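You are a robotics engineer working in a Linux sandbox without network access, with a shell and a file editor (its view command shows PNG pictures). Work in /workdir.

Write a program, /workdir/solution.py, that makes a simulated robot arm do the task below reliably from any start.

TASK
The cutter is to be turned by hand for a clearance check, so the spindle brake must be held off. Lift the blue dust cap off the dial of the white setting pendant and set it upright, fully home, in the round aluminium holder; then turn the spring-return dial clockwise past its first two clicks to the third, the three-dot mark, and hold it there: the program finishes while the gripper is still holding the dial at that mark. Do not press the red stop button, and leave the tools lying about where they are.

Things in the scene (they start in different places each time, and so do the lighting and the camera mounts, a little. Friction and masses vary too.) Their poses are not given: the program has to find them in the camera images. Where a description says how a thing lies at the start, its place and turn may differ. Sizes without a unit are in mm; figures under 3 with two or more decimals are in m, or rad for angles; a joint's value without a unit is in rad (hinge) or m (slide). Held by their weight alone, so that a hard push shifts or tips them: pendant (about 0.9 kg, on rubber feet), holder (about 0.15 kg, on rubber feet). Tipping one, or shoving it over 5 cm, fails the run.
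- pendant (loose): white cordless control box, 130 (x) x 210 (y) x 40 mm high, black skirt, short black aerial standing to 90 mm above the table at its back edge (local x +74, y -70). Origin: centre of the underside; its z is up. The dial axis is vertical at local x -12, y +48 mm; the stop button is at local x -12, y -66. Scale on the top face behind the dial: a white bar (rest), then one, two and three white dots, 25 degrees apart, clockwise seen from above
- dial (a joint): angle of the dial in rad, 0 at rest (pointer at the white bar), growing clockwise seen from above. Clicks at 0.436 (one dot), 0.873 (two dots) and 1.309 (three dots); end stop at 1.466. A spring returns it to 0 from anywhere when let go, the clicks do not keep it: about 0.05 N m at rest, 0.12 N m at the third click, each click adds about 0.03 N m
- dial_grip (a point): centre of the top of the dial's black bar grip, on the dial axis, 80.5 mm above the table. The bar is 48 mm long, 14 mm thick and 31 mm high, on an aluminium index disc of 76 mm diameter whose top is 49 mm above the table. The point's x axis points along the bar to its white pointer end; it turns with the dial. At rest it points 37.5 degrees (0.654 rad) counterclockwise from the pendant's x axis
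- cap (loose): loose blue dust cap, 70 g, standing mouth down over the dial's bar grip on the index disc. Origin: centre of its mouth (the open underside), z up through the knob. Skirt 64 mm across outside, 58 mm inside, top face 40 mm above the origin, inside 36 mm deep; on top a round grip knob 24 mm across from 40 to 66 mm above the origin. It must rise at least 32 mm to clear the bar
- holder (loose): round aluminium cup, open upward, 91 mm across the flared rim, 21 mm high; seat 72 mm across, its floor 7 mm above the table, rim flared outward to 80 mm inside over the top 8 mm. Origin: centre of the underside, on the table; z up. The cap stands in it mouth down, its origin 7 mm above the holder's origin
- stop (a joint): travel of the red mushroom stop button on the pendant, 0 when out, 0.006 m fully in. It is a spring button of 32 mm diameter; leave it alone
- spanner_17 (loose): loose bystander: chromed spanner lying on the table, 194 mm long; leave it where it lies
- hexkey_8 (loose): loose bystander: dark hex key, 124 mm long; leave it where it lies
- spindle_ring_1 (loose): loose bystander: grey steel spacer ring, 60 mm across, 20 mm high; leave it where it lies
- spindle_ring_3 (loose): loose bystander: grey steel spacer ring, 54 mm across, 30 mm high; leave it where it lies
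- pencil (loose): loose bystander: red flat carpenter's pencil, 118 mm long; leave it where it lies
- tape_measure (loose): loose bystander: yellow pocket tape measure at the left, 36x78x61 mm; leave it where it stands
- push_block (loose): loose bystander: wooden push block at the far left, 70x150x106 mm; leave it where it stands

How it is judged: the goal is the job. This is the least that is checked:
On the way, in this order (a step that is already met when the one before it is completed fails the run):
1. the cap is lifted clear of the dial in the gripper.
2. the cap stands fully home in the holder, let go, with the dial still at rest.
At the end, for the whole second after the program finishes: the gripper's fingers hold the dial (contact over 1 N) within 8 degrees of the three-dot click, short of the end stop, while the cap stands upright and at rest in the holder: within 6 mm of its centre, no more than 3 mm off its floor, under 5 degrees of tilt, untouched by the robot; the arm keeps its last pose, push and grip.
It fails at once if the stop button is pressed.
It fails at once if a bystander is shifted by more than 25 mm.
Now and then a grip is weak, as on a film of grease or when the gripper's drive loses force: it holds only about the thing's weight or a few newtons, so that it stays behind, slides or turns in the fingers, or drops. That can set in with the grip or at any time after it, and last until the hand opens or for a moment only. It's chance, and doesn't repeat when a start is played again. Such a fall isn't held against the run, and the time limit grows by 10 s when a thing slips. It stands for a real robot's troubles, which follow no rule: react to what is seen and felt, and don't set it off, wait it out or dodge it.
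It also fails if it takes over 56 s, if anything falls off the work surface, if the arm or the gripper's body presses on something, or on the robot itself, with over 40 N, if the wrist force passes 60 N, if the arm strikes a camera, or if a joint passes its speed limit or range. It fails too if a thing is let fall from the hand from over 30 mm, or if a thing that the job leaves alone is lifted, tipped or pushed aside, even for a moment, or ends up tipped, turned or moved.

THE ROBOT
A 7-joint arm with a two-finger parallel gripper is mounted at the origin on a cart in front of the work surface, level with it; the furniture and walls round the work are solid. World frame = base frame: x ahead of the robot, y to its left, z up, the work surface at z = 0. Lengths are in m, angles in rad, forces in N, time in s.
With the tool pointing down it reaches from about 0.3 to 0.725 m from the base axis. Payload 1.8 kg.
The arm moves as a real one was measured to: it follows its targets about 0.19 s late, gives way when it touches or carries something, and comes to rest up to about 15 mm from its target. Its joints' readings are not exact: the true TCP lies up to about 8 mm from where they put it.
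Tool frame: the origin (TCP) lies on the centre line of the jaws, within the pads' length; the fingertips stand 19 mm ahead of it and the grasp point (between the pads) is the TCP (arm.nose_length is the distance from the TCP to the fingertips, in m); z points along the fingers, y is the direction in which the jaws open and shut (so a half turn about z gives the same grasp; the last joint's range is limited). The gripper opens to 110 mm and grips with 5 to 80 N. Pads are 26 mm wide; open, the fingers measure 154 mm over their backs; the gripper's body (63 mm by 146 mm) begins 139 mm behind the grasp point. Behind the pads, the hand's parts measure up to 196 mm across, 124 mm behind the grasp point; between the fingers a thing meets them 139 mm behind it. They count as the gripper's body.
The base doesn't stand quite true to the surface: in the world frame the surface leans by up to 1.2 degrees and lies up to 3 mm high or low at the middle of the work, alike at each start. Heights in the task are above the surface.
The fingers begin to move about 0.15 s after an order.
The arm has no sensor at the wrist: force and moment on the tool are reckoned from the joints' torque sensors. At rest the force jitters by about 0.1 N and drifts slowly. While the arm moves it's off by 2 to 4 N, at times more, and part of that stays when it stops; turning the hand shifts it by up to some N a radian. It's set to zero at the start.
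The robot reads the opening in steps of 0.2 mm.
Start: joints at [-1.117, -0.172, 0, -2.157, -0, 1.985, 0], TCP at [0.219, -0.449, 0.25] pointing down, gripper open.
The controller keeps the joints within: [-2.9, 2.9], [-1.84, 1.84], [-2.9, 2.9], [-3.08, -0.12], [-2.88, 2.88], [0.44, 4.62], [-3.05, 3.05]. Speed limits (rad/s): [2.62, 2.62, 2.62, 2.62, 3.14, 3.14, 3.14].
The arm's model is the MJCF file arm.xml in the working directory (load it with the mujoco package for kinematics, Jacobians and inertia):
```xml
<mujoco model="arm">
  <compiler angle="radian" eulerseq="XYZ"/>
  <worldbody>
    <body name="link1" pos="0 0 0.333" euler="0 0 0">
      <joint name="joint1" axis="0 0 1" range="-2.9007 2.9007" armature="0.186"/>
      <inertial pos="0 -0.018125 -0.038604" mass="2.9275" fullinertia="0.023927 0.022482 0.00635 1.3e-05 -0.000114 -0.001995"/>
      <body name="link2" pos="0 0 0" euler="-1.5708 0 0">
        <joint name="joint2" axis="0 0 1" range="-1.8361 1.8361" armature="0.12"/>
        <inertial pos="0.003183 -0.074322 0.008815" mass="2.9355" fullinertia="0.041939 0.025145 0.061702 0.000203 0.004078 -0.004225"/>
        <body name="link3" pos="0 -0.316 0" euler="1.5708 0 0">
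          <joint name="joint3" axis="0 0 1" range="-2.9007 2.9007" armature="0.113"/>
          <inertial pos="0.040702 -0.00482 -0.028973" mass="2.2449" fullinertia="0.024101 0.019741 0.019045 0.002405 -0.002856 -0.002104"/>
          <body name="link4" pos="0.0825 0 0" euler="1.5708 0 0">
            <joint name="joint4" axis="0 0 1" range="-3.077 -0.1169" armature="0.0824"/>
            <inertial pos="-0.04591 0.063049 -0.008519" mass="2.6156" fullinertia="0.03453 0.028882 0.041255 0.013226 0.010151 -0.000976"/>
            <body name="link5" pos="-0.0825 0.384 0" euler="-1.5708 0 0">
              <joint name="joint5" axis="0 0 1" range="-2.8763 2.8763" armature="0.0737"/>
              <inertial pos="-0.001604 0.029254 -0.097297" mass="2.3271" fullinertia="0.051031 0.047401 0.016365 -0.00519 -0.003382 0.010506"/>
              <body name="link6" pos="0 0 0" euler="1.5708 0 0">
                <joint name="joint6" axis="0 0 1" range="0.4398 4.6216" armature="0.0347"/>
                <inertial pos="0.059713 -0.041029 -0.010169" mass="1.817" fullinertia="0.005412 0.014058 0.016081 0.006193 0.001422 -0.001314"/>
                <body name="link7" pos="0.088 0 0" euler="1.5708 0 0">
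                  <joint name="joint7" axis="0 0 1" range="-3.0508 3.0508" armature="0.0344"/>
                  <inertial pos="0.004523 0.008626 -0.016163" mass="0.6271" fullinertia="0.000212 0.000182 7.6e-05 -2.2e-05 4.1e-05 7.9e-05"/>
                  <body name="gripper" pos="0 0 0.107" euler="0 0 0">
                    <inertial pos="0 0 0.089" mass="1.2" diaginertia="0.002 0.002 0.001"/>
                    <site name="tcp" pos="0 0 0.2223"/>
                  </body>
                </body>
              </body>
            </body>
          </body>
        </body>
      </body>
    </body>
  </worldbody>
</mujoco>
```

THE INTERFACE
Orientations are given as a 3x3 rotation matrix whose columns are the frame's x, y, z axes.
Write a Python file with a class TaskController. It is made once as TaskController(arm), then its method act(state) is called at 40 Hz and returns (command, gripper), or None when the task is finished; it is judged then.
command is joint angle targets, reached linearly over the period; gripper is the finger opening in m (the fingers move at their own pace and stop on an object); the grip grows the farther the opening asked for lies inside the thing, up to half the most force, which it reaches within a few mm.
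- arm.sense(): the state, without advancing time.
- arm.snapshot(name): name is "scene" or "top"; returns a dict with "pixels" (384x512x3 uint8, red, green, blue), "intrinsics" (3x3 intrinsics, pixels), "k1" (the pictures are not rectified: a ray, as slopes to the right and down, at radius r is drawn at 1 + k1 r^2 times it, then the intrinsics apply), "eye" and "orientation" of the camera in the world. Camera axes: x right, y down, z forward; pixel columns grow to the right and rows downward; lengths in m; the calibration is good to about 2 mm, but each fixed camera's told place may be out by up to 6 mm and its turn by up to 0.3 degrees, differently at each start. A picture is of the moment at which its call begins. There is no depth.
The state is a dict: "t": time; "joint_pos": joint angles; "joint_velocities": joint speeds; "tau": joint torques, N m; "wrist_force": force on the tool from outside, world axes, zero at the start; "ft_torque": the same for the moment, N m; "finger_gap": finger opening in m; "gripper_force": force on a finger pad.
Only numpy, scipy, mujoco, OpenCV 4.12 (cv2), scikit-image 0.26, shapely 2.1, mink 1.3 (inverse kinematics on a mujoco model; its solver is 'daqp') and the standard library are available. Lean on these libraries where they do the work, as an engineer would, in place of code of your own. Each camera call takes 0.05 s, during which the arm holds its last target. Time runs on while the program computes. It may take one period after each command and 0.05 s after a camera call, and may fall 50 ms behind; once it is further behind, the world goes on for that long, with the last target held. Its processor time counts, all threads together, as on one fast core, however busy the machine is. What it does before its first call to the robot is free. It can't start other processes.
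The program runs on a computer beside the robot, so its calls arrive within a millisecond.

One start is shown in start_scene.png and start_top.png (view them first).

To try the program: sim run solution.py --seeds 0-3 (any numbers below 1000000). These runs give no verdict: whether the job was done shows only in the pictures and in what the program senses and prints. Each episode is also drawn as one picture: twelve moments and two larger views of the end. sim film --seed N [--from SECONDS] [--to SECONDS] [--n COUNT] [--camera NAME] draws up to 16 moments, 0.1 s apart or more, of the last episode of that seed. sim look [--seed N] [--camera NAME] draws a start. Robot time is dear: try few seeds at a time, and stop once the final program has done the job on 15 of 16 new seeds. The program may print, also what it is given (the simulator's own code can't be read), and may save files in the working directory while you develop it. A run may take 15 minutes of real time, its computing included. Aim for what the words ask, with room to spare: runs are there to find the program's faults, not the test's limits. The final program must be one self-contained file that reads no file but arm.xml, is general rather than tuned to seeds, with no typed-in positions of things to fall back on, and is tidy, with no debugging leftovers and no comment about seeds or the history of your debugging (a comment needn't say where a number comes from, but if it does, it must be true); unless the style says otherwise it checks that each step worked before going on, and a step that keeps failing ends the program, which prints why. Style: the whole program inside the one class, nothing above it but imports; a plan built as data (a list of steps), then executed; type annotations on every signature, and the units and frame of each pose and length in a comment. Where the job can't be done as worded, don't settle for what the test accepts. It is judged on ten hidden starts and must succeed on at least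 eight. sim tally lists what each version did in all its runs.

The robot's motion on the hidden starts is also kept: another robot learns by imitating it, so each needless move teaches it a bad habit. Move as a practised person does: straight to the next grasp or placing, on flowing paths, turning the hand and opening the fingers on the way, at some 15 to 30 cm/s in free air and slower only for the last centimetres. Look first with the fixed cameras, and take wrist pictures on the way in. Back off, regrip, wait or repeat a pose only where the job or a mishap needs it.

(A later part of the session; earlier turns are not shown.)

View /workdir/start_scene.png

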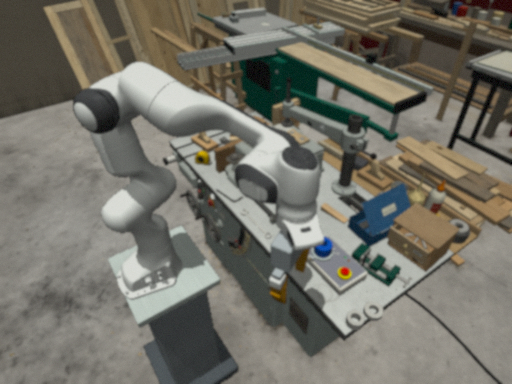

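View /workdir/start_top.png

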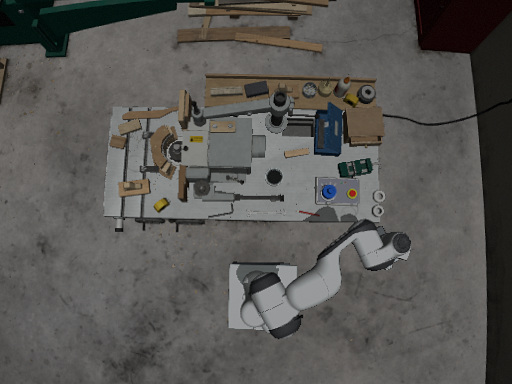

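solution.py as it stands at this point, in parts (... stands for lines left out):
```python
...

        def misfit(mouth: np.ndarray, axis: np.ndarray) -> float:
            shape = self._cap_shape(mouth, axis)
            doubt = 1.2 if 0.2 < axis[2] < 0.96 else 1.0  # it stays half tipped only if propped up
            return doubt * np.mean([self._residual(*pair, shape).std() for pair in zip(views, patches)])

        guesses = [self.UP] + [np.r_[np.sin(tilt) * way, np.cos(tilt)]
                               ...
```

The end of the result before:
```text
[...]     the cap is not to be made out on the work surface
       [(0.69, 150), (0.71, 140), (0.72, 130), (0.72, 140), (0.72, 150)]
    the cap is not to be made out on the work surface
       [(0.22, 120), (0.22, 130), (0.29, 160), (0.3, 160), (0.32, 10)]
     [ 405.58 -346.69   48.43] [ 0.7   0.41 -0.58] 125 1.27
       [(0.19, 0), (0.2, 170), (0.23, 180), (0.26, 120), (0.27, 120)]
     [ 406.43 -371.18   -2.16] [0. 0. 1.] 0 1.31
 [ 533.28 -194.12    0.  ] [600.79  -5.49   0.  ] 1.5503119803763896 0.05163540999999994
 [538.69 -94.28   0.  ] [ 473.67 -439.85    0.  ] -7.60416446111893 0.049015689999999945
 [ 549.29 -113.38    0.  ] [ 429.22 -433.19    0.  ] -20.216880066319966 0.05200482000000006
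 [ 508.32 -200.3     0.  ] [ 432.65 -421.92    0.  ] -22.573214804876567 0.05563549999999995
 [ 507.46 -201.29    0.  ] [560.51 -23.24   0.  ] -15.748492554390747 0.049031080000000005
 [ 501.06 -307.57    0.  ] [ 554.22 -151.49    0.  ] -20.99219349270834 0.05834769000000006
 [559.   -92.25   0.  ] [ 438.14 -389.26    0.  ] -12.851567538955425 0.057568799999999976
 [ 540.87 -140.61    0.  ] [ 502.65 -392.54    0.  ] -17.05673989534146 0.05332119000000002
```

```bash
cd /workdir; python - <<'E'
s=open('solution.py').read()
a="            doubt = 1.2 if 0.2 < axis[2] < 0.96 else 1.0  # it stays half tipped only if propped up\n"
assert a in s
s=s.replace(a,"            doubt = 1.2 if 0.2 < axis[2] < 0.96 or axis[2] < -0.82 else 1.0  # unless propped, it tips\n")
open('solution.py','w').write(s)
E
cat solution.py | sed -n 1,420p
```

```bash
cd /workdir; sed -n '420,$p' solution.py; awk 'length>100{print FILENAME": "FNR" "length}' solution.py
```

```bash
cd /workdir; export OMP_NUM_THREADS=1; rm -f d/k*; touch d/k0; python mk.py hook.txt; sim run dev.py --seeds 15,16,18 | grep -v "dark\|fit warm"
```

```text
"""Move the pendant's dust cap into its holder, then turn the dial to the third click and hold it."""
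from collections import deque
from typing import Any, Callable, Generator, NamedTuple

import cv2
import mink
import mujoco
import numpy as np
from scipy.optimize import least_squares
from scipy.spatial.transform import Rotation
from scipy.special import ndtr


class TaskController:
    """Finds the things with the fixed cameras, finds heights by touch, and runs a plan of steps.

    Units are m, rad, N and s. Positions are in the arm frame: the world frame as the joints'
    readings put it. The top camera is tied to that frame by the dark cover on the wrist, the scene
    camera by the cap. A hand pose is [x, y, z, yaw, pitch] of the TCP in the arm frame: yaw is the
    heading of the tool's x axis, and pitch leans the wrist towards that heading (0 points down).
    A shape is a list of convex parts, back to front, each an array of corner points.
    """

    Ticks = Generator[None, None, Any]  # yields once per control period

    class Step(NamedTuple):
        name: str
        run: Callable  # raises Mishap if its own check fails; may return a step's name to skip to
        mend: Callable  # deals with a mishap and returns the name of the step to go on from

    class Mishap(Exception):
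        """A step did not have the effect it should."""

    TRIES = 4

    # Heights above the work surface, m.
    DISC_Z, BAR_TOP_Z, SEAT_Z, COLLAR_Z, AERIAL_Z = 0.049, 0.0805, 0.007, 0.043, 0.090
    # The cap, m: heights are along its axis from its mouth.
    CAP_RADIUS, CAP_FACE, KNOB_RADIUS, KNOB_TOP = 0.032, 0.040, 0.012, 0.066
    # The pendant, m in its own frame, measured from the dial axis.
    STOP_XY = np.array([0.0, -0.114])
    BAR_THICKNESS, COLLAR_RADIUS, SEAT_RADIUS, RIM_RADIUS = 0.014, 0.0235, 0.036, 0.0455  # m
    # rad: the bar's heading at rest from the pendant's x axis, and the clockwise turn from rest.
    BAR_AT_REST, THIRD_CLICK = 0.654, 1.309

    # The hand, m in the tool frame: the wrist's cover lies on the tool axis, behind the TCP.
    COVER_BEHIND, COVER_RADIUS, PAD_HALF_WIDTH = 0.397, 0.0328, 0.013
    # m, arm frame: the hand hangs a little out of plumb, so that the jaws are centred on a thing
    # when the joints put the TCP this far from it, as seen against the cover.
    PLUMB_ERROR = np.array([0.0015, -0.0068, 0.0])
    # Measured x and y (arm frame) by which a carried cap misses its aim: m, and m per m along y.
    CARRY_ERROR = np.array([[-0.0008, 0.0046], [-0.0008, -0.0056]])
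    CLEARANCE, SQUEEZE = 0.022, 0.010  # m: opening beyond a thing's width, and short of it to grip
    FIRM_GRIP, PAD_GIVE = 25.0, 6.5e-5  # N on a pad; m of opening lost per N
    SPEED, TURN_RATE = 0.18, 0.9  # mean m/s and rad/s of a move in free air
    MOST_LEAN = np.radians(46)  # of the hand; keeps its body above the pendant
    CREEP = 0.013  # m searched slowly on either side of an expected contact
    OUT_OF_VIEW = np.array([0.32, 0.0, 0.20])  # m, arm frame: a TCP place that hides nothing

    # The arm's impedance, fitted to logged motion: per joint (N m/rad, N m s/rad, N m), and at the
    # flange (N/m and N m/rad, N s/m and N m s/rad).
    JOINT_STIFFNESS = np.array([40.0, 30.0, 50.0, 25.0, 35.0, 25.0, 10.0])
    JOINT_DAMPING = np.array([5.6, 7.4, 8.0, 6.1, 4.3, 2.5, 1.3])
    JOINT_FRICTION = np.array([0.70, 1.09, 0.60, 0.85, 0.80, 0.60, 0.40])
    JOINT_BIAS = np.array([0.08, 1.25, 0.22, -0.66, 0.0, -0.19, 0.0])
    FLANGE_STIFFNESS, FLANGE_DAMPING = np.repeat([405.0, 15.0], 3), np.repeat([36.5, 2.0], 3)
    PERIOD, DELAY = 0.025, 0.1  # s between orders, and from an order to its effect

    BLUR = {"top": 0.45, "scene": 1.15}  # px
    CIRCLE = np.c_[np.cos(np.arange(32) * np.pi / 16), np.sin(np.arange(32) * np.pi / 16)]
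    UP = np.array([0.0, 0.0, 1.0])

    def __init__(self, arm: Any) -> None:
        self.arm = arm
        self.nose = float(arm.nose_length)  # m from the TCP to the fingertips
        self.model = mujoco.MjModel.from_xml_path("arm.xml")
        self.data = mujoco.MjData(self.model)
        self.ik = mink.Configuration(self.model)
        self.ik_tasks = [mink.FrameTask("tcp", "site", 1.0, 1.0),
                         mink.PostureTask(self.model, [0, 0, 0.02, 0, 0, 0, 0])]
        self.ik_tasks[1].set_target(np.zeros(7))

        self.state: dict = {}
        self.clock = 0.0  # s of motion: it stands still while the program looks and computes
        self.origin = np.zeros(5)  # hand pose that the moves are added to
        self.moves: list[tuple[float, float, np.ndarray]] = []  # start, duration, change of pose
        self.history: deque = deque(maxlen=round(self.DELAY / self.PERIOD) + 3)  # reference's joints
        self.yielding = False  # whether the TCP is left to give way to what it holds
        self.jaws = 0.11  # m, opening ordered

        self.eye_shift = {"top": np.zeros(3), "scene": np.zeros(3)}  # m, told eye to arm frame
        self.scene_tied = False
        # m, arm frame: points on the work surface under the dial axis and the holder's centre,
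        # the stop button's collar as the scene camera first saw it, and the cap's mouth.
        self.dial, self.holder, self.stop, self.cap = np.zeros((4, 3))
        self.cap_axis = self.UP  # unit vector, arm frame, mouth to knob
        self.cap_width = 2 * self.KNOB_RADIUS  # m, where the jaws take it
        self.cap_in_hand = np.zeros(3)  # m, tool frame: the cap's mouth
        self.upright_pitch = 0.0  # rad: the hand's pitch at which the held cap is upright
        self.pendant_yaw = self.view_yaw = 0.0  # rad, arm frame; view_yaw: scene camera to dial

        self.plan = [
            self.Step("survey", self._survey, self._wait_for_new_picture),
            self.Step("grasp the cap", self._grasp_cap, self._find_cap_again),
            self.Step("seat the cap", self._seat_cap, self._find_cap_again),
            self.Step("let go of the cap", self._release_cap, self._find_cap_again),
            self.Step("grasp the dial", self._grasp_dial, self._let_dial_back),
            self.Step("turn and hold the dial", self._turn_dial, self._let_dial_back),
        ]
        self.runner = self._execute()

    def act(self, state: dict) -> tuple[np.ndarray, float] | None:
        self.state = state
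        self.clock += self.PERIOD
        try:
            next(self.runner)
        except StopIteration:
            return None
        return self._joint_targets(), self.jaws

    def _execute(self) -> Ticks:
        """Run the plan, mending after each mishap, until it is done or a step keeps failing."""
        self._anchor(self._hand_pose())
        names = [step.name for step in self.plan]
        failures = dict.fromkeys(names, 0)
        index = 0
        while index < len(self.plan):
            step = self.plan[index]
            try:
                skip_to = yield from step.run()
                index = names.index(skip_to) if skip_to else index + 1
            except self.Mishap as mishap:
                failures[step.name] += 1
                print(f"{self.state['t']:.1f} s, {step.name}: {mishap}")
                try:
                    if failures[step.name] == self.TRIES:
                        raise self.Mishap(f"it failed {self.TRIES} times")
                    index = names.index((yield from step.mend()))
                except self.Mishap as reason:
                    print(f"Giving up on '{step.name}': {reason}")
                    return
        print("The cap is in the holder and the dial is held at the third click.")

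    # ------------------------------------------------------------------ steps

    def _survey(self) -> Ticks:
        """Find the cap, the pendant and the holder from above."""
        self._tie_top_camera(view := self._look("top"))
        pairs = [(cap, stop) for cap in self._blobs(view, self._blue, 0.08, self.CAP_RADIUS)
                 for stop in self._blobs(view, self._warm, self.COLLAR_Z, self.COLLAR_RADIUS)
                 if abs(np.linalg.norm((cap - stop)[:2]) - np.linalg.norm(self.STOP_XY)) < 0.012]
        holder = self._find_holder(view)
        if not pairs or holder is None:
            raise self.Mishap("the capped pendant and the holder are not both in view")
        self.cap, _ = self._fit_cap(view, np.r_[pairs[0][0][:2], self.DISC_Z], np.eye(3)[:2])
        across = self.cap - self._fit_stop(view, pairs[0][1])[0]
        self.dial, self.holder = self.cap - self.DISC_Z * self.UP, holder
        self.pendant_yaw = np.arctan2(across[1], across[0]) - np.pi / 2
        sight = self.dial - self.arm.snapshot("scene")["eye"]
        self.view_yaw = np.arctan2(sight[1], sight[0])
        yield

    def _grasp_cap(self) -> Ticks:
        """Take the cap, and see where it has come to lie in the hand."""
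        standing = self.cap_axis[2] == 1.0
        yield from self._reach_standing_cap() if standing else self._reach_fallen_cap()
        if self._is_home(self.cap, self.cap_axis):  # it has fallen into place
            return "grasp the dial"
        self.jaws = self.cap_width - self.SQUEEZE
        yield from self._wait(0.07)
        if not self.scene_tied:
            self._tie_scene_camera(self._look("scene"))  # the fingers have not begun to move yet
        yield from self._grip(self.cap_width)

        # The jaws have pushed the cap onto their centre line; by how much tells where things are.
        position, axes = self._tcp()
        self._anchor(np.r_[position, self._goal()[3:]])
        self.cap_in_hand = (self.cap - position) @ axes * [1, 0, 1]
        if standing and self._cap_is_on_dial():
            seen, misfit = self._fit_skirt(self._look("scene"), self.cap)
            error = axes[:, 1] * ((position - seen) @ axes[:, 1]) * [1, 1, 0]
            if misfit < 0.45 and np.linalg.norm(error) < 0.012:
                self._shift_frame(error)
        self.cap = position + axes @ self.cap_in_hand

    def _reach_standing_cap(self) -> Ticks:
        """Come down round the knob until the fingertips touch the cap's top face."""
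        self.cap_width, self.upright_pitch = 2 * self.KNOB_RADIUS, 0.0
        self.jaws = self.cap_width + self.CLEARANCE
        goal = np.r_[self.cap + (self.CAP_FACE + self.nose) * self.UP, self.view_yaw, 0.0]
        if self.scene_tied and not self._can_reach(goal):
            raise self.Mishap("the cap is out of reach")
        self._fly(goal, max(goal[2] + 0.05, self._travel_z()), creep=True)
        if not (yield from self._descend_to_contact(goal[2])):
            raise self.Mishap("the fingertips met nothing")
        rise = (self._tcp()[0][2] - goal[2]) * self.UP
        if rise[2] > self.CREEP + 0.004:
            raise self.Mishap("the fingertips came down on the knob")
        if self.scene_tied:
            self.cap = self.cap + rise
        else:
            self._shift_frame(rise)  # the first touch gives the surface's height
        self._add_move(np.r_[0.002 * self.UP, 0.0, 0.0], 0.2)  # so the closing tips drag nothing

    def _reach_fallen_cap(self) -> Ticks:
        """Come in round the knob, or the skirt if the knob is underneath, leaning with the cap."""
        tilt = np.arccos(self.cap_axis[2])
        heading = np.arctan2(self.cap_axis[1], self.cap_axis[0])
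        yaw = self._nearest_grasp_yaw(heading, np.arctan2(self.cap[1], self.cap[0]))
        sign, by_knob = np.sign(np.cos(yaw - heading)), tilt < np.radians(110)
        for lean in np.linspace(min(tilt, self.MOST_LEAN), 0.0, 5):
            pad = self.nose * abs(np.cos(tilt - lean)) + self.PAD_HALF_WIDTH * np.sin(tilt - lean)
            along = self.CAP_FACE + pad + 0.004 if by_knob else 0.6 * self.CAP_FACE
            goal = np.r_[self.cap + along * self.cap_axis, yaw, sign * lean]
            way_in = np.r_[0.04 * self._axes(goal)[:, 2], 0.0, 0.0]
            if self._can_reach(goal - way_in):
                break
        else:
            raise self.Mishap("the cap is out of reach")
        self.cap_width = 2 * (self.KNOB_RADIUS if by_knob else self.CAP_RADIUS)
        self.jaws, self.upright_pitch = self.cap_width + self.CLEARANCE, sign * (lean - tilt)
        self._fly(goal - way_in, max((goal - way_in)[2], self._travel_z()))
        self._add_move(way_in, 0.8, self._time_left() - 0.3)
        yield from self._wait(self._time_left())

    def _seat_cap(self) -> Ticks:
        """Lift the cap clear, carry it over and lower it until it meets the holder.

        A cap that was picked up fallen is righted as far as the hand can lean, which it does
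        sideways to the arm; let go on its rim, it tips the rest of the way.
        """
        pitch = np.clip(self.upright_pitch, -self.MOST_LEAN, self.MOST_LEAN)
        tilt, yaw = pitch - self.upright_pitch, self.view_yaw
        if abs(pitch) > 0.1:
            yaw = np.arctan2(self.holder[1], self.holder[0]) - np.sign(pitch) * np.pi / 2
        cap_axes = self._axes(np.r_[0.0, 0.0, 0.0, yaw, tilt])
        mouth = self.holder + (self.SEAT_Z + self.CAP_RADIUS * abs(np.sin(tilt))) * self.UP
        mouth[:2] += 0.01 * cap_axes[:2, 2]  # keeps a tilted skirt off the holder's wall
        mouth[:2] -= self.CARRY_ERROR @ [1.0, (self.holder - self.cap)[1]]
        goal = np.r_[0.0, 0.0, 0.0, yaw, pitch]
        goal[:3] = mouth - self._axes(goal) @ self.cap_in_hand
        carry_z = self.dial[2] + self.BAR_TOP_Z + 0.028  # of the mouth; allows for some sliding
        self._fly(goal, carry_z + max(np.linalg.norm(self.cap_in_hand), 0.05), creep=True)
        touched = yield from self._descend_to_contact(goal[2], holding=True)
        if touched and not tilt and self._tcp()[0][2] > goal[2] + 0.0035:
            touched = yield from self._work_cap_in(goal[2])
        position, axes = self._tcp()
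        self.cap = position + axes @ self.cap_in_hand
        self.cap_axis = -cap_axes[:, 2] if tilt else self.UP
        if not touched:
            raise self.Mishap("the cap met no floor")

    def _work_cap_in(self, home_z: float) -> Ticks:
        """Circle a cap that has caught on the holder's flare, pressing lightly, until it drops in.

        home_z is the TCP's height (m, arm frame) with the cap home. Returns whether it is resting.
        """
        caught_z = self._tcp()[0][2]
        self._add_move(np.r_[-0.003 * self.UP, 0.0, 0.0], 0.2)
        corners = np.vstack([[0.0, 0.0], 0.005 * self.CIRCLE[::8], [0.0, 0.0]])
        for index, side in enumerate(np.diff(corners, axis=0)):
            self._add_move(np.r_[side, 0.0, 0.0, 0.0], 0.45, 0.3 * index)
        yield from self._wait(self._time_left(), lambda: self._tcp()[0][2] < caught_z - 0.002)
        position = self._tcp()[0]
        self._anchor(np.r_[position, self._goal()[3:]])
        self._add_move(np.r_[(home_z - self.CREEP - position[2]) * self.UP, 0.0, 0.0], 0.9)
        return (yield from self._descend_to_contact(home_z, holding=True))

    def _release_cap(self) -> Ticks:
        """Open the jaws and check, by the height felt and by sight, that the cap is home."""
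        self.jaws = self.cap_width + self.CLEARANCE
        if not (yield from self._wait(1.0, lambda: self.state["finger_gap"] > self.jaws - 0.008)):
            raise self.Mishap("the jaws have not opened")
        if self._goal()[4]:
            self._add_move(np.r_[-0.045 * self._tcp()[1][:, 2], 0.0, 0.0], 0.55)
            yield from self._wait(self._time_left())
        if not self._is_home(self.cap, self.cap_axis):
            raise self.Mishap("the cap did not come to stand on the holder's floor")
        if self._sight_cap(self.cap, 0.012) is None:
            raise self.Mishap("the cap is not seen standing in the holder")

    def _grasp_dial(self) -> Ticks:
        """Come down round the dial's bar and take it."""
        self.jaws, goal = 2 * self.KNOB_RADIUS + self.CLEARANCE, self._dial_grasp()
        if np.abs(goal - self._goal()).max() > 0.008:
            self._fly(goal, self._travel_z())
            yield from self._wait(self._time_left() - 0.2)
        self.jaws = self.BAR_THICKNESS - self.SQUEEZE
        yield from self._wait(self._time_left())
        if self._tcp()[0][2] > goal[2] + 0.008:
            raise self.Mishap("the fingers came down on the bar")
        self.yielding = True
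        yield from self._grip(self.BAR_THICKNESS)

    def _turn_dial(self) -> Ticks:
        """Turn to the third click, and check the grip and the angle against the pendant."""
        self._anchor(np.r_[self._tcp()[0], self._goal()[3:]])
        start = self._tcp()[0]
        pendant_yaw = self.pendant_yaw
        for _ in range(self.TRIES):
            mark = pendant_yaw + self.BAR_AT_REST - self.THIRD_CLICK
            turn = self._nearest_grasp_yaw(mark, self._hand_pose()[3] - 0.5) - self._hand_pose()[3]
            if abs(turn) < np.radians(3):
                return
            self._add_move(np.r_[0.0, 0.0, 0.0, turn, 0.0], 0.4 + abs(turn) * 0.8)
            if (yield from self._wait(self._time_left() + 0.15, self._bar_has_slipped)):
                raise self.Mishap("the bar has turned in the fingers")
            pendant_yaw = self.pendant_yaw + self._pendant_twist(self._tcp()[0] - start)
            yield
            if self._bar_has_slipped() or not self._holds(self.BAR_THICKNESS, self.FIRM_GRIP):
                raise self.Mishap("the grip on the bar is weak")
        raise self.Mishap("the dial does not stay at the mark")

    # ------------------------------------------------------------------ mending

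    def _wait_for_new_picture(self) -> Ticks:
        yield from self._wait(0.2)
        return "survey"

    def _find_cap_again(self) -> Ticks:
        """Open the hand and find the cap: where it was if it stayed behind, else by both cameras."""
        self._brake()
        self.jaws = self.cap_width + self.CLEARANCE
        yield from self._wait(0.4)
        if self.scene_tied and self._cap_is_on_dial():
            if (seen := self._sight_cap(self.cap, 0.007)) is not None:
                self.cap = seen
                return "grasp the cap"
        self._fly(np.r_[self.OUT_OF_VIEW, self._goal()[3].clip(-1.5, 1.5), 0.0], self.OUT_OF_VIEW[2])
        yield from self._wait(self._time_left())
        for _ in range(6):  # until the cap has stopped rolling
            top = self._look("top")
            self.cap, self.cap_axis = self._locate_cap(top, self._look("scene"))
            moved = (self._blue(top["pixels"]) > 0) ^ (self._blue(self._look("top")["pixels"]) > 0)
            column, row = self._project(top, self.cap).astype(int)
            if moved[row - 14:row + 14, column - 14:column + 14].sum() < 10:
                break
        holder = self._find_holder(top)  # the cap may have knocked it, or may be hiding it
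        if (holder is not None and np.linalg.norm(holder - self.holder) < 0.04
                and np.linalg.norm((holder - self.cap)[:2]) > self.RIM_RADIUS + self.CAP_RADIUS):
            self.holder = holder
        return "grasp the cap"

    def _let_dial_back(self) -> Ticks:
        """Guide the dial back to rest and open the hand for a fresh grip."""
        self._brake()
        turn = self._dial_grasp()[3] - self._goal()[3]
        self._add_move(np.r_[0.0, 0.0, 0.0, turn, 0.0], 0.3 + abs(turn) * 0.7)
        yield from self._wait(self._time_left() - 0.2)
        self.jaws = self.BAR_THICKNESS + self.CLEARANCE
        yield from self._wait(0.5)
        self.yielding = False
        return "grasp the dial"

    # ------------------------------------------------------------------ feeling

    def _tick(self) -> Ticks:
        """Let one period pass, and stop the arm if something holds it back."""
        yield
        if np.linalg.norm(self._tcp()[0] - self._reference(self.clock - self.DELAY)[:3]) > 0.022:
            self._anchor(self._hand_pose())
            raise self.Mishap("the arm is blocked")

    def _wait(self, seconds: float, until: Callable[[], bool] = lambda: False) -> Ticks:
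        """Let the moves run for a time; returns whether `until` cut it short."""
        end = self.clock + seconds
        while self.clock < end:
            if until():
                return True
            yield from self._tick()
        return False

    def _held_width(self) -> float:
        """Width (m) of what is between the pads, which give under the grip."""
        return self.state["finger_gap"] + self.PAD_GIVE * self.state["gripper_force"]

    def _holds(self, width: float, force: float = 0.0) -> bool:
        """Whether the jaws are shut on something this wide (m) with at least this force (N)."""
        return abs(self._held_width() - width) < 0.004 and self.state["gripper_force"] >= force

    def _bar_has_slipped(self) -> bool:
        """A bar that lags behind the hand wedges the jaws apart."""
        return abs(self._held_width() - self.BAR_THICKNESS) > 0.0025

    def _grip(self, width: float) -> Ticks:
        """Wait for the closing jaws to hold something this wide (m)."""
        if not (yield from self._wait(0.6, lambda: self._holds(width, self.FIRM_GRIP))):
            raise self.Mishap(f"no firm grip: {self.state['gripper_force']:.0f} N "
                              f"at {self.state['finger_gap'] * 1000:.0f} mm")

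    def _descend_to_contact(self, expected_z: float, holding: bool = False) -> Ticks:
        """Run the moves until the TCP is held up near a height (m, arm frame); returns if it was."""
        while self._time_left() > -0.1:
            yield from self._tick()
            if holding and not self._holds(self.cap_width):
                raise self.Mishap("the cap has slipped out of the fingers")
            position = self._tcp()[0]
            due = self._reference(self.clock - self.DELAY)
            over_goal = np.linalg.norm((position - self._goal()[:3])[:2]) < 0.006
            speed = self._jacobian(0.0)[2] @ self.state["joint_velocities"]
            push = 0.002 if position[2] < expected_z + 0.0035 else 0.004  # presses on past a graze
            stalled = position[2] - due[2] > push and speed > -0.008
            tips_loaded = not holding and self.state["gripper_force"] > 2.0
            if over_goal and position[2] < expected_z + 0.035 and (stalled or tips_loaded):
                self._anchor(np.r_[position, self._goal()[3:]])
                return True
        return False

    def _cap_is_on_dial(self) -> bool:
        """Whether the cap was last known to stand where it started."""
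        return np.linalg.norm(self.cap - self.dial - self.DISC_Z * self.UP) < 0.012

    def _is_home(self, mouth: np.ndarray, axis: np.ndarray) -> bool:
        """Whether a cap (m, arm frame) stands on the holder's floor, within what can be measured."""
        offset = mouth - self.holder - self.SEAT_Z * self.UP
        return axis[2] == 1.0 and np.linalg.norm(offset[:2]) < 0.012 and offset[2] < 0.004

    # ------------------------------------------------------------------ moving

    def _tcp(self) -> tuple[np.ndarray, np.ndarray]:
```

```text
    def _tcp(self) -> tuple[np.ndarray, np.ndarray]:
        """The TCP's position (m) and axes in the arm frame, from the joints' readings."""
        self.data.qpos[:] = self.state["joint_pos"]
        mujoco.mj_fwdPosition(self.model, self.data)
        return self.data.site_xpos[0].copy(), self.data.site_xmat[0].reshape(3, 3).copy()

    def _jacobian(self, behind: float) -> np.ndarray:
        """Jacobian, as of the last _tcp call, of the point this far (m) behind the TCP."""
        jacobian = np.zeros((6, 7))
        point = self.data.site_xpos[0] - behind * self.data.site_xmat[0].reshape(3, 3)[:, 2]
        mujoco.mj_jac(self.model, self.data, jacobian[:3], jacobian[3:], point,
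                      self.model.body("gripper").id)
        return jacobian

    def _hand_pose(self) -> np.ndarray:
        position, axes = self._tcp()
        yaw = np.arctan2(axes[0, 1], -axes[1, 1])
        return np.r_[position, yaw, np.arcsin(-axes[2, 0])]

    @staticmethod
    def _axes(pose: np.ndarray) -> np.ndarray:
        """The tool's axes in the arm frame at a hand pose."""
        return Rotation.from_euler("ZYX", [pose[3], pose[4], np.pi]).as_matrix()

    @staticmethod
    def _nearest_grasp_yaw(heading: float, near: float) -> float:
        """Of the yaws (rad) half a turn apart that give the same grasp, the one nearest another."""
        return near + (heading - near + np.pi / 2) % np.pi - np.pi / 2

    def _dial_grasp(self) -> np.ndarray:
        """Hand pose on the bar, a little clockwise of rest so that the dial can give way to it."""
        yaw = self._nearest_grasp_yaw(self.pendant_yaw + self.BAR_AT_REST, self.THIRD_CLICK / 2)
        return np.r_[self.dial + (self.DISC_Z + 0.007 + self.nose) * self.UP, yaw - 0.025, 0.0]

    def _travel_z(self) -> float:
        """Height of the TCP (m, arm frame) at which the fingertips clear the uncapped pendant."""
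        return self.dial[2] + self.AERIAL_Z + 0.015 + self.nose

    def _anchor(self, pose: np.ndarray) -> None:
        """Drop all moves and stay at a hand pose."""
        self.origin, self.moves = pose, []
        self.history.clear()
        self.ik.update(self.state["joint_pos"])

    def _brake(self) -> None:
        """Replace all moves by the second half of one that fades out from the present speed."""
        pose, duration = self._reference(self.clock), 0.5
        speed = (self._reference(self.clock + 1e-3) - pose) / 1e-3
        change = speed * duration / 1.875
        self.origin, self.moves = pose - change / 2, [(self.clock - duration / 2, duration, change)]

    def _add_move(self, change: np.ndarray, duration: float, delay: float = 0.0) -> None:
        """Add a minimum-jerk change of hand pose; overlapping moves blend into one path."""
        self.moves.append((self.clock + max(delay, 0.0), duration, change))

    def _reference(self, time: float) -> np.ndarray:
        pose = self.origin.copy()
        for start, duration, change in self.moves:
            share = min(max((time - start) / duration, 0.0), 1.0)
            pose += change * share ** 3 * (10 - 15 * share + 6 * share ** 2)
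        return pose

    def _goal(self) -> np.ndarray:
        return self._reference(np.inf)

    def _time_left(self) -> float:
        """Seconds until the arm has finished its moves."""
        ends = [start + duration + self.DELAY for start, duration, _ in self.moves]
        return max(ends, default=self.clock) - self.clock

    def _fly(self, goal: np.ndarray, over: float, creep: bool = False) -> None:
        """Arc to a hand pose, crossing no lower than `over` (m, arm frame).

        The hand crosses pointing down, and leans only above either end. With `creep` the last
        stretch is slow and runs on past the goal, to be ended by contact.
        """
        _, _, lift, _, pitch = np.eye(5)
        start, delay = self._goal(), 0.0
        if np.linalg.norm((goal - start)[:2]) < 0.008 and np.abs(goal - start)[3:].max() < 0.1:
            over = max(start[2], goal[2] + self.CREEP * creep)
        if (rise := over - start[2]) > 0:
            self._add_move(rise * lift, 0.35 + 4 * rise)
            delay = 0.5 * (0.35 + 4 * rise)
        if start[4]:
            self._add_move(-start[4] * pitch, 0.3 + 1.5 * abs(start[4]), delay)
            delay += abs(start[4])
        across = np.r_[goal[:2] - start[:2], min(rise, 0.0), goal[3] - start[3], 0.0]
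        length = np.linalg.norm(across[:3])
        duration = max(length / self.SPEED, abs(across[3]) / self.TURN_RATE, 0.3 + 1.5 * length ** 0.5)
        self._add_move(across, duration, delay)
        delay += 0.9 * duration
        if goal[4]:
            self._add_move(goal[4] * pitch, 0.3 + 1.5 * abs(goal[4]), delay - 0.1)
            delay += 0.2 + 1.5 * abs(goal[4])
        fall = over - goal[2] - self.CREEP * creep
        fall_time = 0.4 + 4 * fall
        self._add_move(-fall * lift, fall_time, delay - fall_time / 2)
        if creep:
            self._add_move(-2 * self.CREEP * lift, 1.1, delay + fall_time / 2 - 0.45)

    def _solve(self, ik: mink.Configuration, pose: np.ndarray) -> np.ndarray:
        """Move a configuration on to a nearby hand pose; returns its joint angles."""
        self.ik_tasks[0].set_target(mink.SE3.from_rotation_and_translation(
            mink.SO3.from_matrix(self._axes(pose)), pose[:3]))
        for _ in range(2):
            ik.integrate_inplace(mink.solve_ik(ik, self.ik_tasks, 1.0, "daqp", 1e-5), 1.0)
        return ik.q

    def _can_reach(self, goal: np.ndarray) -> bool:
        """Whether the arm gets to a hand pose without its elbow or its wrist coming straight."""
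        ik, plumb = mink.Configuration(self.model, self.ik.q), np.r_[goal[:4], 0.0]
        path = np.vstack([np.linspace(self._goal(), plumb, 15), np.linspace(plumb, goal, 10)])
        angles = np.array([self._solve(ik, pose) for pose in path])
        return angles[:, 3].max() < -0.9 and angles[:, 5].max() < 2.9 and np.abs(angles[:, 2]).max() < 0.3

    def _joint_targets(self) -> np.ndarray:
        """Targets that make the soft, lagging arm follow the reference: its model run backwards."""
        ahead = self._solve(self.ik, self._reference(self.clock + self.PERIOD))
        self.history.extend([ahead] * (1 if self.history else self.history.maxlen))
        path = np.array(self.history)  # rows: from before the delay to one period ahead
        rates = np.gradient(path, self.PERIOD, axis=0)
        angles, speeds = path[-2], rates[-2]
        accelerations = np.diff(path[-3:], 2, axis=0)[0] / self.PERIOD ** 2
        error = path[1] - self.state["joint_pos"] + 0.15 * (rates[1] - self.state["joint_velocities"])
        if self.yielding:
            error[:6] = 0.0

        self._tcp()
        jacobian = self._jacobian(self.model.site("tcp").pos[2])
        stiffness = np.diag(self.JOINT_STIFFNESS) + jacobian.T * self.FLANGE_STIFFNESS @ jacobian
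        damping = np.diag(self.JOINT_DAMPING) + jacobian.T * self.FLANGE_DAMPING @ jacobian
        inertial = np.zeros(7)
        mujoco.mj_mulM(self.model, self.data, inertial, accelerations)
        friction = self.JOINT_FRICTION * np.tanh((speeds + 2.0 * error) / 0.008)
        torque = inertial + damping @ speeds + friction - self.JOINT_BIAS
        targets = angles + np.linalg.solve(stiffness, torque) + 0.5 * error
        return np.clip(targets, *(self.model.jnt_range + [0.03, -0.03]).T)

    # ------------------------------------------------------------------ seeing

    def _look(self, name: str) -> dict:
        """A picture, with the camera's eye in the arm frame and the image as floats."""
        view = {key: np.array(value, float) for key, value in self.arm.snapshot(name).items()
                if key in ("pixels", "intrinsics", "k1", "eye", "orientation")}
        self.state = self.arm.sense()
        return dict(view, eye=view["eye"] + self.eye_shift[name], blur=self.BLUR[name])

    def _shift_frame(self, shift: np.ndarray) -> None:
        """Move all that the cameras have seen by a correction (m, arm frame) found with the hand."""
        self.dial, self.holder = self.dial + shift, self.holder + shift
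        self.stop, self.cap = self.stop + shift, self.cap + shift
        self.eye_shift = {name: eye + shift for name, eye in self.eye_shift.items()}

    @staticmethod
    def _project(view: dict, points: np.ndarray) -> np.ndarray:
        """Pixels of points (m, arm frame)."""
        local = (points - view["eye"]) @ view["orientation"]
        slopes = local[..., :2] / local[..., 2:]
        slopes = slopes * (1 + view["k1"] * (slopes ** 2).sum(-1, keepdims=True))
        return slopes @ view["intrinsics"][:2, :2].T + view["intrinsics"][:2, 2]

    @staticmethod
    def _at_height(view: dict, pixel: np.ndarray, z: float) -> np.ndarray:
        """The point (m, arm frame) seen at a pixel, if it is at height z."""
        slopes = cv2.undistortPoints(np.array([[pixel]], float), view["intrinsics"],
                                     np.array([view["k1"], 0, 0, 0]))
        ray = view["orientation"] @ np.append(slopes, 1.0)
        return view["eye"] + ray * (z - view["eye"][2]) / ray[2]

    @staticmethod
    def _blue(pixels: np.ndarray) -> np.ndarray:
        """By how much each pixel is blue, like the cap; 0 where it is not clearly so."""
        tint = pixels[..., 2] - pixels[..., :2].max(-1)
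        return tint * (tint > np.maximum(0.22 * pixels[..., 2], 20))

    @staticmethod
    def _warm(pixels: np.ndarray) -> np.ndarray:
        """By how much each pixel is red or yellow, like the stop; 0 where it is not clearly so."""
        tint = pixels[..., 0] - pixels[..., 2]
        return tint * (tint > np.maximum(0.38 * pixels[..., 0], 25))

    def _blobs(self, view: dict, colour: Callable, z: float, radius: float) -> list[np.ndarray]:
        """Centres (m, arm frame, at height z) of patches about a disc's size, strongest first."""
        tint = colour(view["pixels"])
        _, labels, stats, centres = cv2.connectedComponentsWithStats(np.uint8(tint > 0))
        areas = stats[:, cv2.CC_STAT_AREA]
        strengths = np.bincount(labels.ravel(), tint.ravel()) / areas
        found = []
        for label in sorted(1 + np.flatnonzero(areas[1:] > 30), key=lambda i: -strengths[i]):
            point = self._at_height(view, centres[label], z)
            scale = view["intrinsics"][0, 0] / ((point - view["eye"]) @ view["orientation"][:, 2])
            size = areas[label] / (np.pi * (radius * scale) ** 2)
            if 0.5 < size < 2.0 and np.linalg.norm(point[:2]) < 0.85:
                found.append(point)
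        return found

    def _cylinder(self, base: np.ndarray, axis: np.ndarray, radius: float,
                  low: float = 0.0, high: float = 0.0) -> np.ndarray:
        """Rim points (m, arm frame) of a cylinder from `low` to `high` along an axis from a base."""
        plane = np.linalg.svd(axis[None])[2][1:]
        rim = base + radius * self.CIRCLE @ plane
        return np.vstack([rim + low * axis, rim + high * axis])

    def _cap_shape(self, mouth: np.ndarray, axis: np.ndarray) -> list[np.ndarray]:
        """Skirt, top face, knob and knob top, which are shaded differently."""
        return [self._cylinder(mouth, axis, *size) for size in (
            (self.CAP_RADIUS, 0.0, self.CAP_FACE), (self.CAP_RADIUS, self.CAP_FACE, self.CAP_FACE),
            (self.KNOB_RADIUS, self.CAP_FACE, self.KNOB_TOP),
            (self.KNOB_RADIUS, self.KNOB_TOP, self.KNOB_TOP))]

    def _patch(self, view: dict, shape: list[np.ndarray], kind: str) -> tuple:
        """Pixels round a shape, how "blue", "warm" or "dark" they are, and the outline's loss."""
        outline = self._project(view, np.vstack(shape))
        limit = view["pixels"].shape[1::-1]
        (left, top), (right, bottom) = np.clip(
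            [outline.min(0) - 4, outline.max(0) + 6], 0, limit).astype(int)
        pixels = view["pixels"][top:bottom, left:right]
        grid = np.dstack(np.meshgrid(np.arange(left, right), np.arange(top, bottom)))
        keep = (grid @ self.CIRCLE.T - (outline @ self.CIRCLE.T).max(0)).max(-1) < 2 + 2 * view["blur"]
        keep &= grid[..., 1] >= view.get("first_row", 0)
        if kind == "blue":
            tint = np.maximum(pixels[..., 2] - pixels[..., 1], 0.0)
            values = tint / (tint + 60)  # levels off, so that shadows matter little
        elif kind == "warm":
            values = np.maximum(1 - pixels[..., 2] / (pixels[..., 0] + 1), 0.0)
        else:
            grey = pixels.mean(-1)  # measured against its surroundings, which vary round a disc
            low, high = cv2.erode(grey, np.ones((5, 5))), cv2.dilate(grey, np.ones((5, 5)))
            dark = np.percentile(grey, 20)
            bright = np.where(low < dark + 10, np.maximum(high, dark + 30), dark + 30)
            values = np.clip((bright - grey) / (bright - dark), 0.0, 1.0)
        fringe = 0.45 * view["blur"] ** 2 * (kind == "blue")  # px: the bright ground bleeds into blue
        return grid[keep], values[keep] / (values[keep].std() + 1e-6), fringe

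    def _residual(self, view: dict, patch: tuple, shape: list[np.ndarray]) -> np.ndarray:
        """A patch less the blurred drawing of a shape, each part in the shade that suits it best.

        A view's "evenness" is the weight with which the parts' shades are kept alike.
        """
        grid, values, fringe = patch
        reach = self.CIRCLE @ grid.T + fringe
        layers, free = [], np.ones(len(values))
        for part in reversed(shape):
            support = (self.CIRCLE @ self._project(view, part).T).max(1, keepdims=True)
            layers.append(free * ndtr((support - reach).min(0) / view["blur"]))
            free = free - layers[-1]
        alike = np.diff(np.eye(len(shape), len(shape) + 1), axis=0) * view.get("evenness", 0.0)
        basis = np.vstack([np.array(layers + [free]).T, alike])
        values = np.r_[values, np.zeros(len(alike))]
        return basis @ np.linalg.lstsq(basis, values, rcond=None)[0] - values

    def _fit(self, views: list[dict], kind: str, shape: Callable,
             guess: np.ndarray, rounds: int = 3) -> tuple[np.ndarray, float]:
        """Parameters (m) at which a shape best explains the views, and the misfit (0 to 1)."""
        for _ in range(rounds):
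            patches = [self._patch(view, shape(guess), kind) for view in views]

            def residual(parameters: np.ndarray) -> np.ndarray:
                parts = shape(parameters)
                return np.concatenate([self._residual(view, patch, parts)
                                       for view, patch in zip(views, patches)])

            result = least_squares(lambda step: residual(guess + step), np.zeros(len(guess)),
                                   x_scale=0.005, ftol=1e-3, max_nfev=8)
            guess = guess + result.x
            if np.abs(result.x).max() < 0.004:
                break
        return guess, float(result.fun.std())

    def _fit_cap(self, view: dict, mouth: np.ndarray, ways: np.ndarray) -> tuple[np.ndarray, float]:
        """An upright cap's mouth (m, arm frame), sought from a guess along the given directions."""
        parts = self._cap_shape(mouth, self.UP)
        shift, misfit = self._fit([view], "blue", lambda x: [part + x @ ways for part in parts],
                                  np.zeros(len(ways)))
        return mouth + shift @ ways, misfit

    def _fit_skirt(self, view: dict, mouth: np.ndarray) -> tuple[np.ndarray, float]:
        """As _fit_cap, in the scene camera, using only the part that fingers cannot hide."""
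        first_row = self._project(view, mouth + 0.6 * self.CAP_FACE * self.UP)[1]
        across = np.array([-np.sin(self.view_yaw), np.cos(self.view_yaw), 0.0])
        return self._fit_cap(dict(view, first_row=first_row), mouth, np.array([across, self.UP]))

    def _fit_disc(self, view: dict, kind: str, centre: np.ndarray,
                  radius: float, half_height: float = 0.0) -> tuple[np.ndarray, float]:
        """A level disc's centre (m, arm frame), sought from a guess at the same height."""
        part = self._cylinder(centre, self.UP, radius, -half_height, half_height)
        shift, misfit = self._fit([view], kind, lambda x: [part + np.append(x, 0.0)], np.zeros(2))
        return centre + np.append(shift, 0.0), misfit

    def _fit_stop(self, view: dict, collar: np.ndarray) -> tuple[np.ndarray, float]:
        return self._fit_disc(view, "warm", collar, self.COLLAR_RADIUS, 0.003)

    def _find_holder(self, view: dict) -> np.ndarray | None:
        """The empty holder's origin (m, arm frame): a dark floor in a bright rim, within reach."""
        scale = view["intrinsics"][0, 0] / view["eye"][2]  # px per m on the surface
        half = round(self.RIM_RADIUS * scale)
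        radii = np.hypot(*np.ogrid[-half:half + 1, -half:half + 1])
        template = np.float32(ndtr(radii - self.SEAT_RADIUS * scale))
        scores = cv2.matchTemplate(np.float32(view["pixels"].mean(-1)), template, cv2.TM_CCOEFF_NORMED)
        rows, columns = np.nonzero((scores > 0.68) & (scores == cv2.dilate(scores, np.ones((9, 9)))))
        floor_z = self.dial[2] + self.SEAT_Z + 0.003  # the seat's wall hides the floor's near edge
        best, best_merit = None, 0.2
        for row, column in zip(rows, columns):
            guess = self._at_height(view, np.array([column, row]) + half, floor_z)
            if guess[0] > 0.3 and np.linalg.norm(guess[:2]) < 0.76:  # ahead of the robot's cart
                centre, misfit = self._fit_disc(view, "dark", guess, self.SEAT_RADIUS)
                if scores[row, column] - misfit > best_merit:
                    best, best_merit = np.r_[centre[:2], self.dial[2]], scores[row, column] - misfit
        return best

    def _tie_top_camera(self, view: dict) -> None:
        """Shift the top camera so that it sees the wrist's cover where the joints put it."""
        position, axes = self._tcp()
        cover = position - self.COVER_BEHIND * axes[:, 2]
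        seen, misfit = self._fit_disc(view, "dark", cover, self.COVER_RADIUS)
        if misfit > 0.9 or np.linalg.norm(cover - seen) > 0.025:
            raise self.Mishap("the wrist's cover is not seen where it should be")
        shift = cover - seen + self.PLUMB_ERROR
        self.eye_shift["top"], view["eye"] = self.eye_shift["top"] + shift, view["eye"] + shift

    def _tie_scene_camera(self, view: dict) -> None:
        """Shift the scene camera so that it sees the cap at its known place, and note the stop."""
        seen, misfit = self._fit_skirt(view, self.cap)
        if misfit > 0.6:
            raise self.Mishap("the cap is not seen between the fingers")
        self.eye_shift["scene"] += self.cap - seen
        view["eye"] += self.cap - seen
        offset = Rotation.from_euler("z", self.pendant_yaw).apply(np.r_[self.STOP_XY, self.COLLAR_Z])
        self.stop = self._fit_stop(view, self.dial + offset)[0]
        self.scene_tied = True

    def _sight_cap(self, mouth: np.ndarray, tolerance: float) -> np.ndarray | None:
        """Where the scene camera sees the cap stand, if near this place (m, arm frame)."""
        seen, misfit = self._fit_skirt(view := self._look("scene"), mouth)
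        if misfit > 0.45 or np.linalg.norm(seen - mouth) > tolerance:
            return None
        return self._at_height(view, self._project(view, seen), mouth[2])

    def _pendant_twist(self, dial_shift: np.ndarray) -> float:
        """How far (rad) the pendant has turned, given its dial's shift (m, arm frame)."""
        seen, misfit = self._fit_stop(self._look("scene"), self.stop)
        before, after = (self.stop - self.dial)[:2], (seen - self.dial - dial_shift)[:2]
        if misfit > 0.5:
            return 0.0
        return float(np.angle(complex(*after) / complex(*before)))

    def _locate_cap(self, top: dict, scene: dict) -> tuple[np.ndarray, np.ndarray]:
        """The mouth (m) and axis, in the arm frame, of a cap lying anyhow, from both cameras."""
        views = [dict(view, evenness=3.0) for view in (top, scene)]
        middle = 0.025  # m from the mouth to the middle of the cap's outline
        blobs = self._blobs(top, self._blue, self.dial[2] + 0.01, self.CAP_RADIUS)
        if not blobs:
            raise self.Mishap("the cap is nowhere in view")
        ray = np.linspace(blobs[0], blobs[0] + (top["eye"] - blobs[0]) * 0.05, 20)
        blue = cv2.blur(np.float32(self._blue(scene["pixels"]) > 0), (15, 15))
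        columns, rows = self._project(scene, ray).astype(int).clip(0, np.array(blue.T.shape) - 1).T
        centre = ray[blue[rows, columns].argmax()]

        def pose(x: np.ndarray, near: np.ndarray) -> tuple[np.ndarray, np.ndarray]:
            """x (m): the middle, and the sideways shift of the knob's end of the axis `near`."""
            axis = middle * near + x[3:] @ np.linalg.svd(near[None])[2][1:]
            axis /= np.linalg.norm(axis)
            return x[:3] - middle * axis, axis

        surroundings = [self._cylinder(centre, self.UP, 0.045, -0.045, 0.045)]
        patches = [self._patch(view, surroundings, "blue") for view in views]

        def misfit(mouth: np.ndarray, axis: np.ndarray) -> float:
            shape = self._cap_shape(mouth, axis)
            doubt = 1.2 if 0.2 < axis[2] < 0.96 or axis[2] < -0.82 else 1.0  # unless propped, it tips
            return doubt * np.mean([self._residual(*pair, shape).std() for pair in zip(views, patches)])

        guesses = [self.UP] + [np.r_[np.sin(tilt) * way, np.cos(tilt)]
                               for tilt in (0.6, 1.57, 2.25) for way in self.CIRCLE[::4]]
        fits = []
        for near in guesses:
            x, _ = self._fit(views, "blue", lambda x: self._cap_shape(*pose(x, near)),
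                             np.r_[centre, 0.0, 0.0], rounds=2)
            fits.append(pose(x, near))
        mouth, axis = min(fits, key=lambda fit: misfit(*fit))
        if misfit(mouth, axis) > 0.65 or mouth[2] < self.dial[2] - 0.015:
            raise self.Mishap("the cap is not to be made out on the work surface")
        if axis[2] < 0.96:
            return mouth, axis
        return self._fit_cap(top, mouth, np.eye(3)[:2])[0], self.UP  # near enough to standing
solution.py: 1 101
solution.py: 87 101
solution.py: 321 101
solution.py: 329 101
solution.py: 392 101
solution.py: 414 101
solution.py: 508 103
solution.py: 533 106
solution.py: 543 102
solution.py: 568 101
solution.py: 618 101
solution.py: 638 103
solution.py: 651 102
solution.py: 718 103
solution.py: 719 101
solution.py: 747 101
solution.py: 789 102
solution.py: 790 104
```

```text
seed 15: ran (31.15 s, 2.42 s of it while the program computed)
  peaks (forces smoothed over 0.04 s; joint_speed as a share of its limit): {'wrist_N': 8.12, 'joint_speed': 0.63}
  printed:
    id 1799222859600518324
    CASE 2
    2.75 shift [-0.  -0.  -0.3]
    2.75 home [111.4 251.   42. ] [0. 0. 1.] dial [ 0.535 -0.172 -0.   ] holder [ 0.423 -0.423 -0.   ]
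    2.88 fit blue [-0.5  2. ] 0.13
    3.08 fit blue [ 2.1 -0.6] 0.12
    3.08 shift [ 1.8 -1.7  0. ]
    4.1 s, seat the cap: the cap has slipped out of the fingers
    4.55 fit blue [15.4 12.9] 0.94
    located [ 500. -475.   26.] tilt 86 [-0.63  0.78  0.06]
    12.12 home [ 74.6 -50.   19.6] [-0.63  0.78  0.06] dial [ 0.536 -0.174 -0.   ] holder [ 0.425 -0.425 -0.   ]
    17.57 home [-4.  -3.3  9.9] [0.34 0.34 0.87] dial [ 0.536 -0.174 -0.   ] holder [ 0.425 -0.425 -0.   ]
    17.6 s, let go of the cap: the cap did not come to stand on the holder's floor
    21.84 fit blue [-0.5 -1.1] 0.15
    located [ 426. -430.    4.] tilt 0 [0. 0. 1.]
    25.82 home [ 0.9 -5.5 -2.7] [0. 0. 1.] dial [ 0.536 -0.174 -0.   ] holder [ 0.425 -0.425 -0.   ]
    29.77 twist 0.1 [-0. -0. -0.] dial deg 74.9 0.011544 40.00840251568661
    The cap is in the holder and the dial is held at the third click.
seed 16: ran (36.19 s, 4.07 s of it while the program computed)
  peaks (forces smoothed over 0.04 s; joint_speed as a share of its limit): {'wrist_N': 34.0, 'joint_speed': 0.42}
  printed:
    id 1799222859680096450
    CASE 3
    2.58 shift [-0.  -0.  -1.5]
    2.58 home [-123.1 -161.    42. ] [0. 0. 1.] dial [ 0.472 -0.258 -0.002] holder [ 0.595 -0.097 -0.002]
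    2.70 fit blue [5.6 6.7] 0.09
    2.90 fit blue [-1.3  0.1] 0.09
    2.90 shift [-0.8  0.7 -0. ]
    4.2 s, seat the cap: the cap has slipped out of the fingers
    4.62 fit blue [ 2.8 12. ] 0.9
    located [590. -98.  44.] tilt 106 [ 0.48  0.83 -0.28]
    11.2 s, grasp the cap: the arm is blocked
    located [590. -98.  44.] tilt 107 [ 0.49  0.83 -0.28]
    19.0 s, grasp the cap: the arm is blocked
    located [591. -98.  44.] tilt 107 [ 0.49  0.82 -0.3 ]
    26.9 s, grasp the cap: the arm is blocked
    located [591. -98.  44.] tilt 108 [ 0.5   0.81 -0.3 ]
    34.8 s, grasp the cap: the arm is blocked
    Giving up on 'grasp the cap': it failed 4 times
seed 18: ran (14.5 s)
  peaks (forces smoothed over 0.04 s; joint_speed as a share of its limit): {'wrist_N': 8.78, 'joint_speed': 0.63}
  printed:
    id 1799222859686882029
    CASE 1
    2.88 shift [0.  0.  0.1]
    2.88 home [120.3 248.1  42. ] [0. 0. 1.] dial [ 0.537 -0.135  0.   ] holder [ 0.417 -0.384  0.   ]
    3.00 fit blue [-1.3  1.7] 0.13
    3.20 fit blue [1.5 0.4] 0.12
    3.20 shift [ 1.5 -1.3  0. ]
    5.70 home [ 2.2 -1.5  2.1] [0. 0. 1.] dial [ 0.539 -0.137  0.   ] holder [ 0.419 -0.385  0.   ]
    5.75 fit blue [ 0.  -1.7] 0.13
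    9.5 s, turn and hold the dial: the bar has turned in the fingers
    13.12 twist 0.3 [ 0.   0.1 -0. ] dial deg 75.3 0.011988 40.00066278435952
    The cap is in the holder and the dial is held at the third click.
seed 15 drawn, picture: /workdir/pics/film_37_15.png
seed 16 drawn, picture: /workdir/pics/film_37_16.png
seed 18 drawn, picture: /workdir/pics/film_37_18.png
3 run
```

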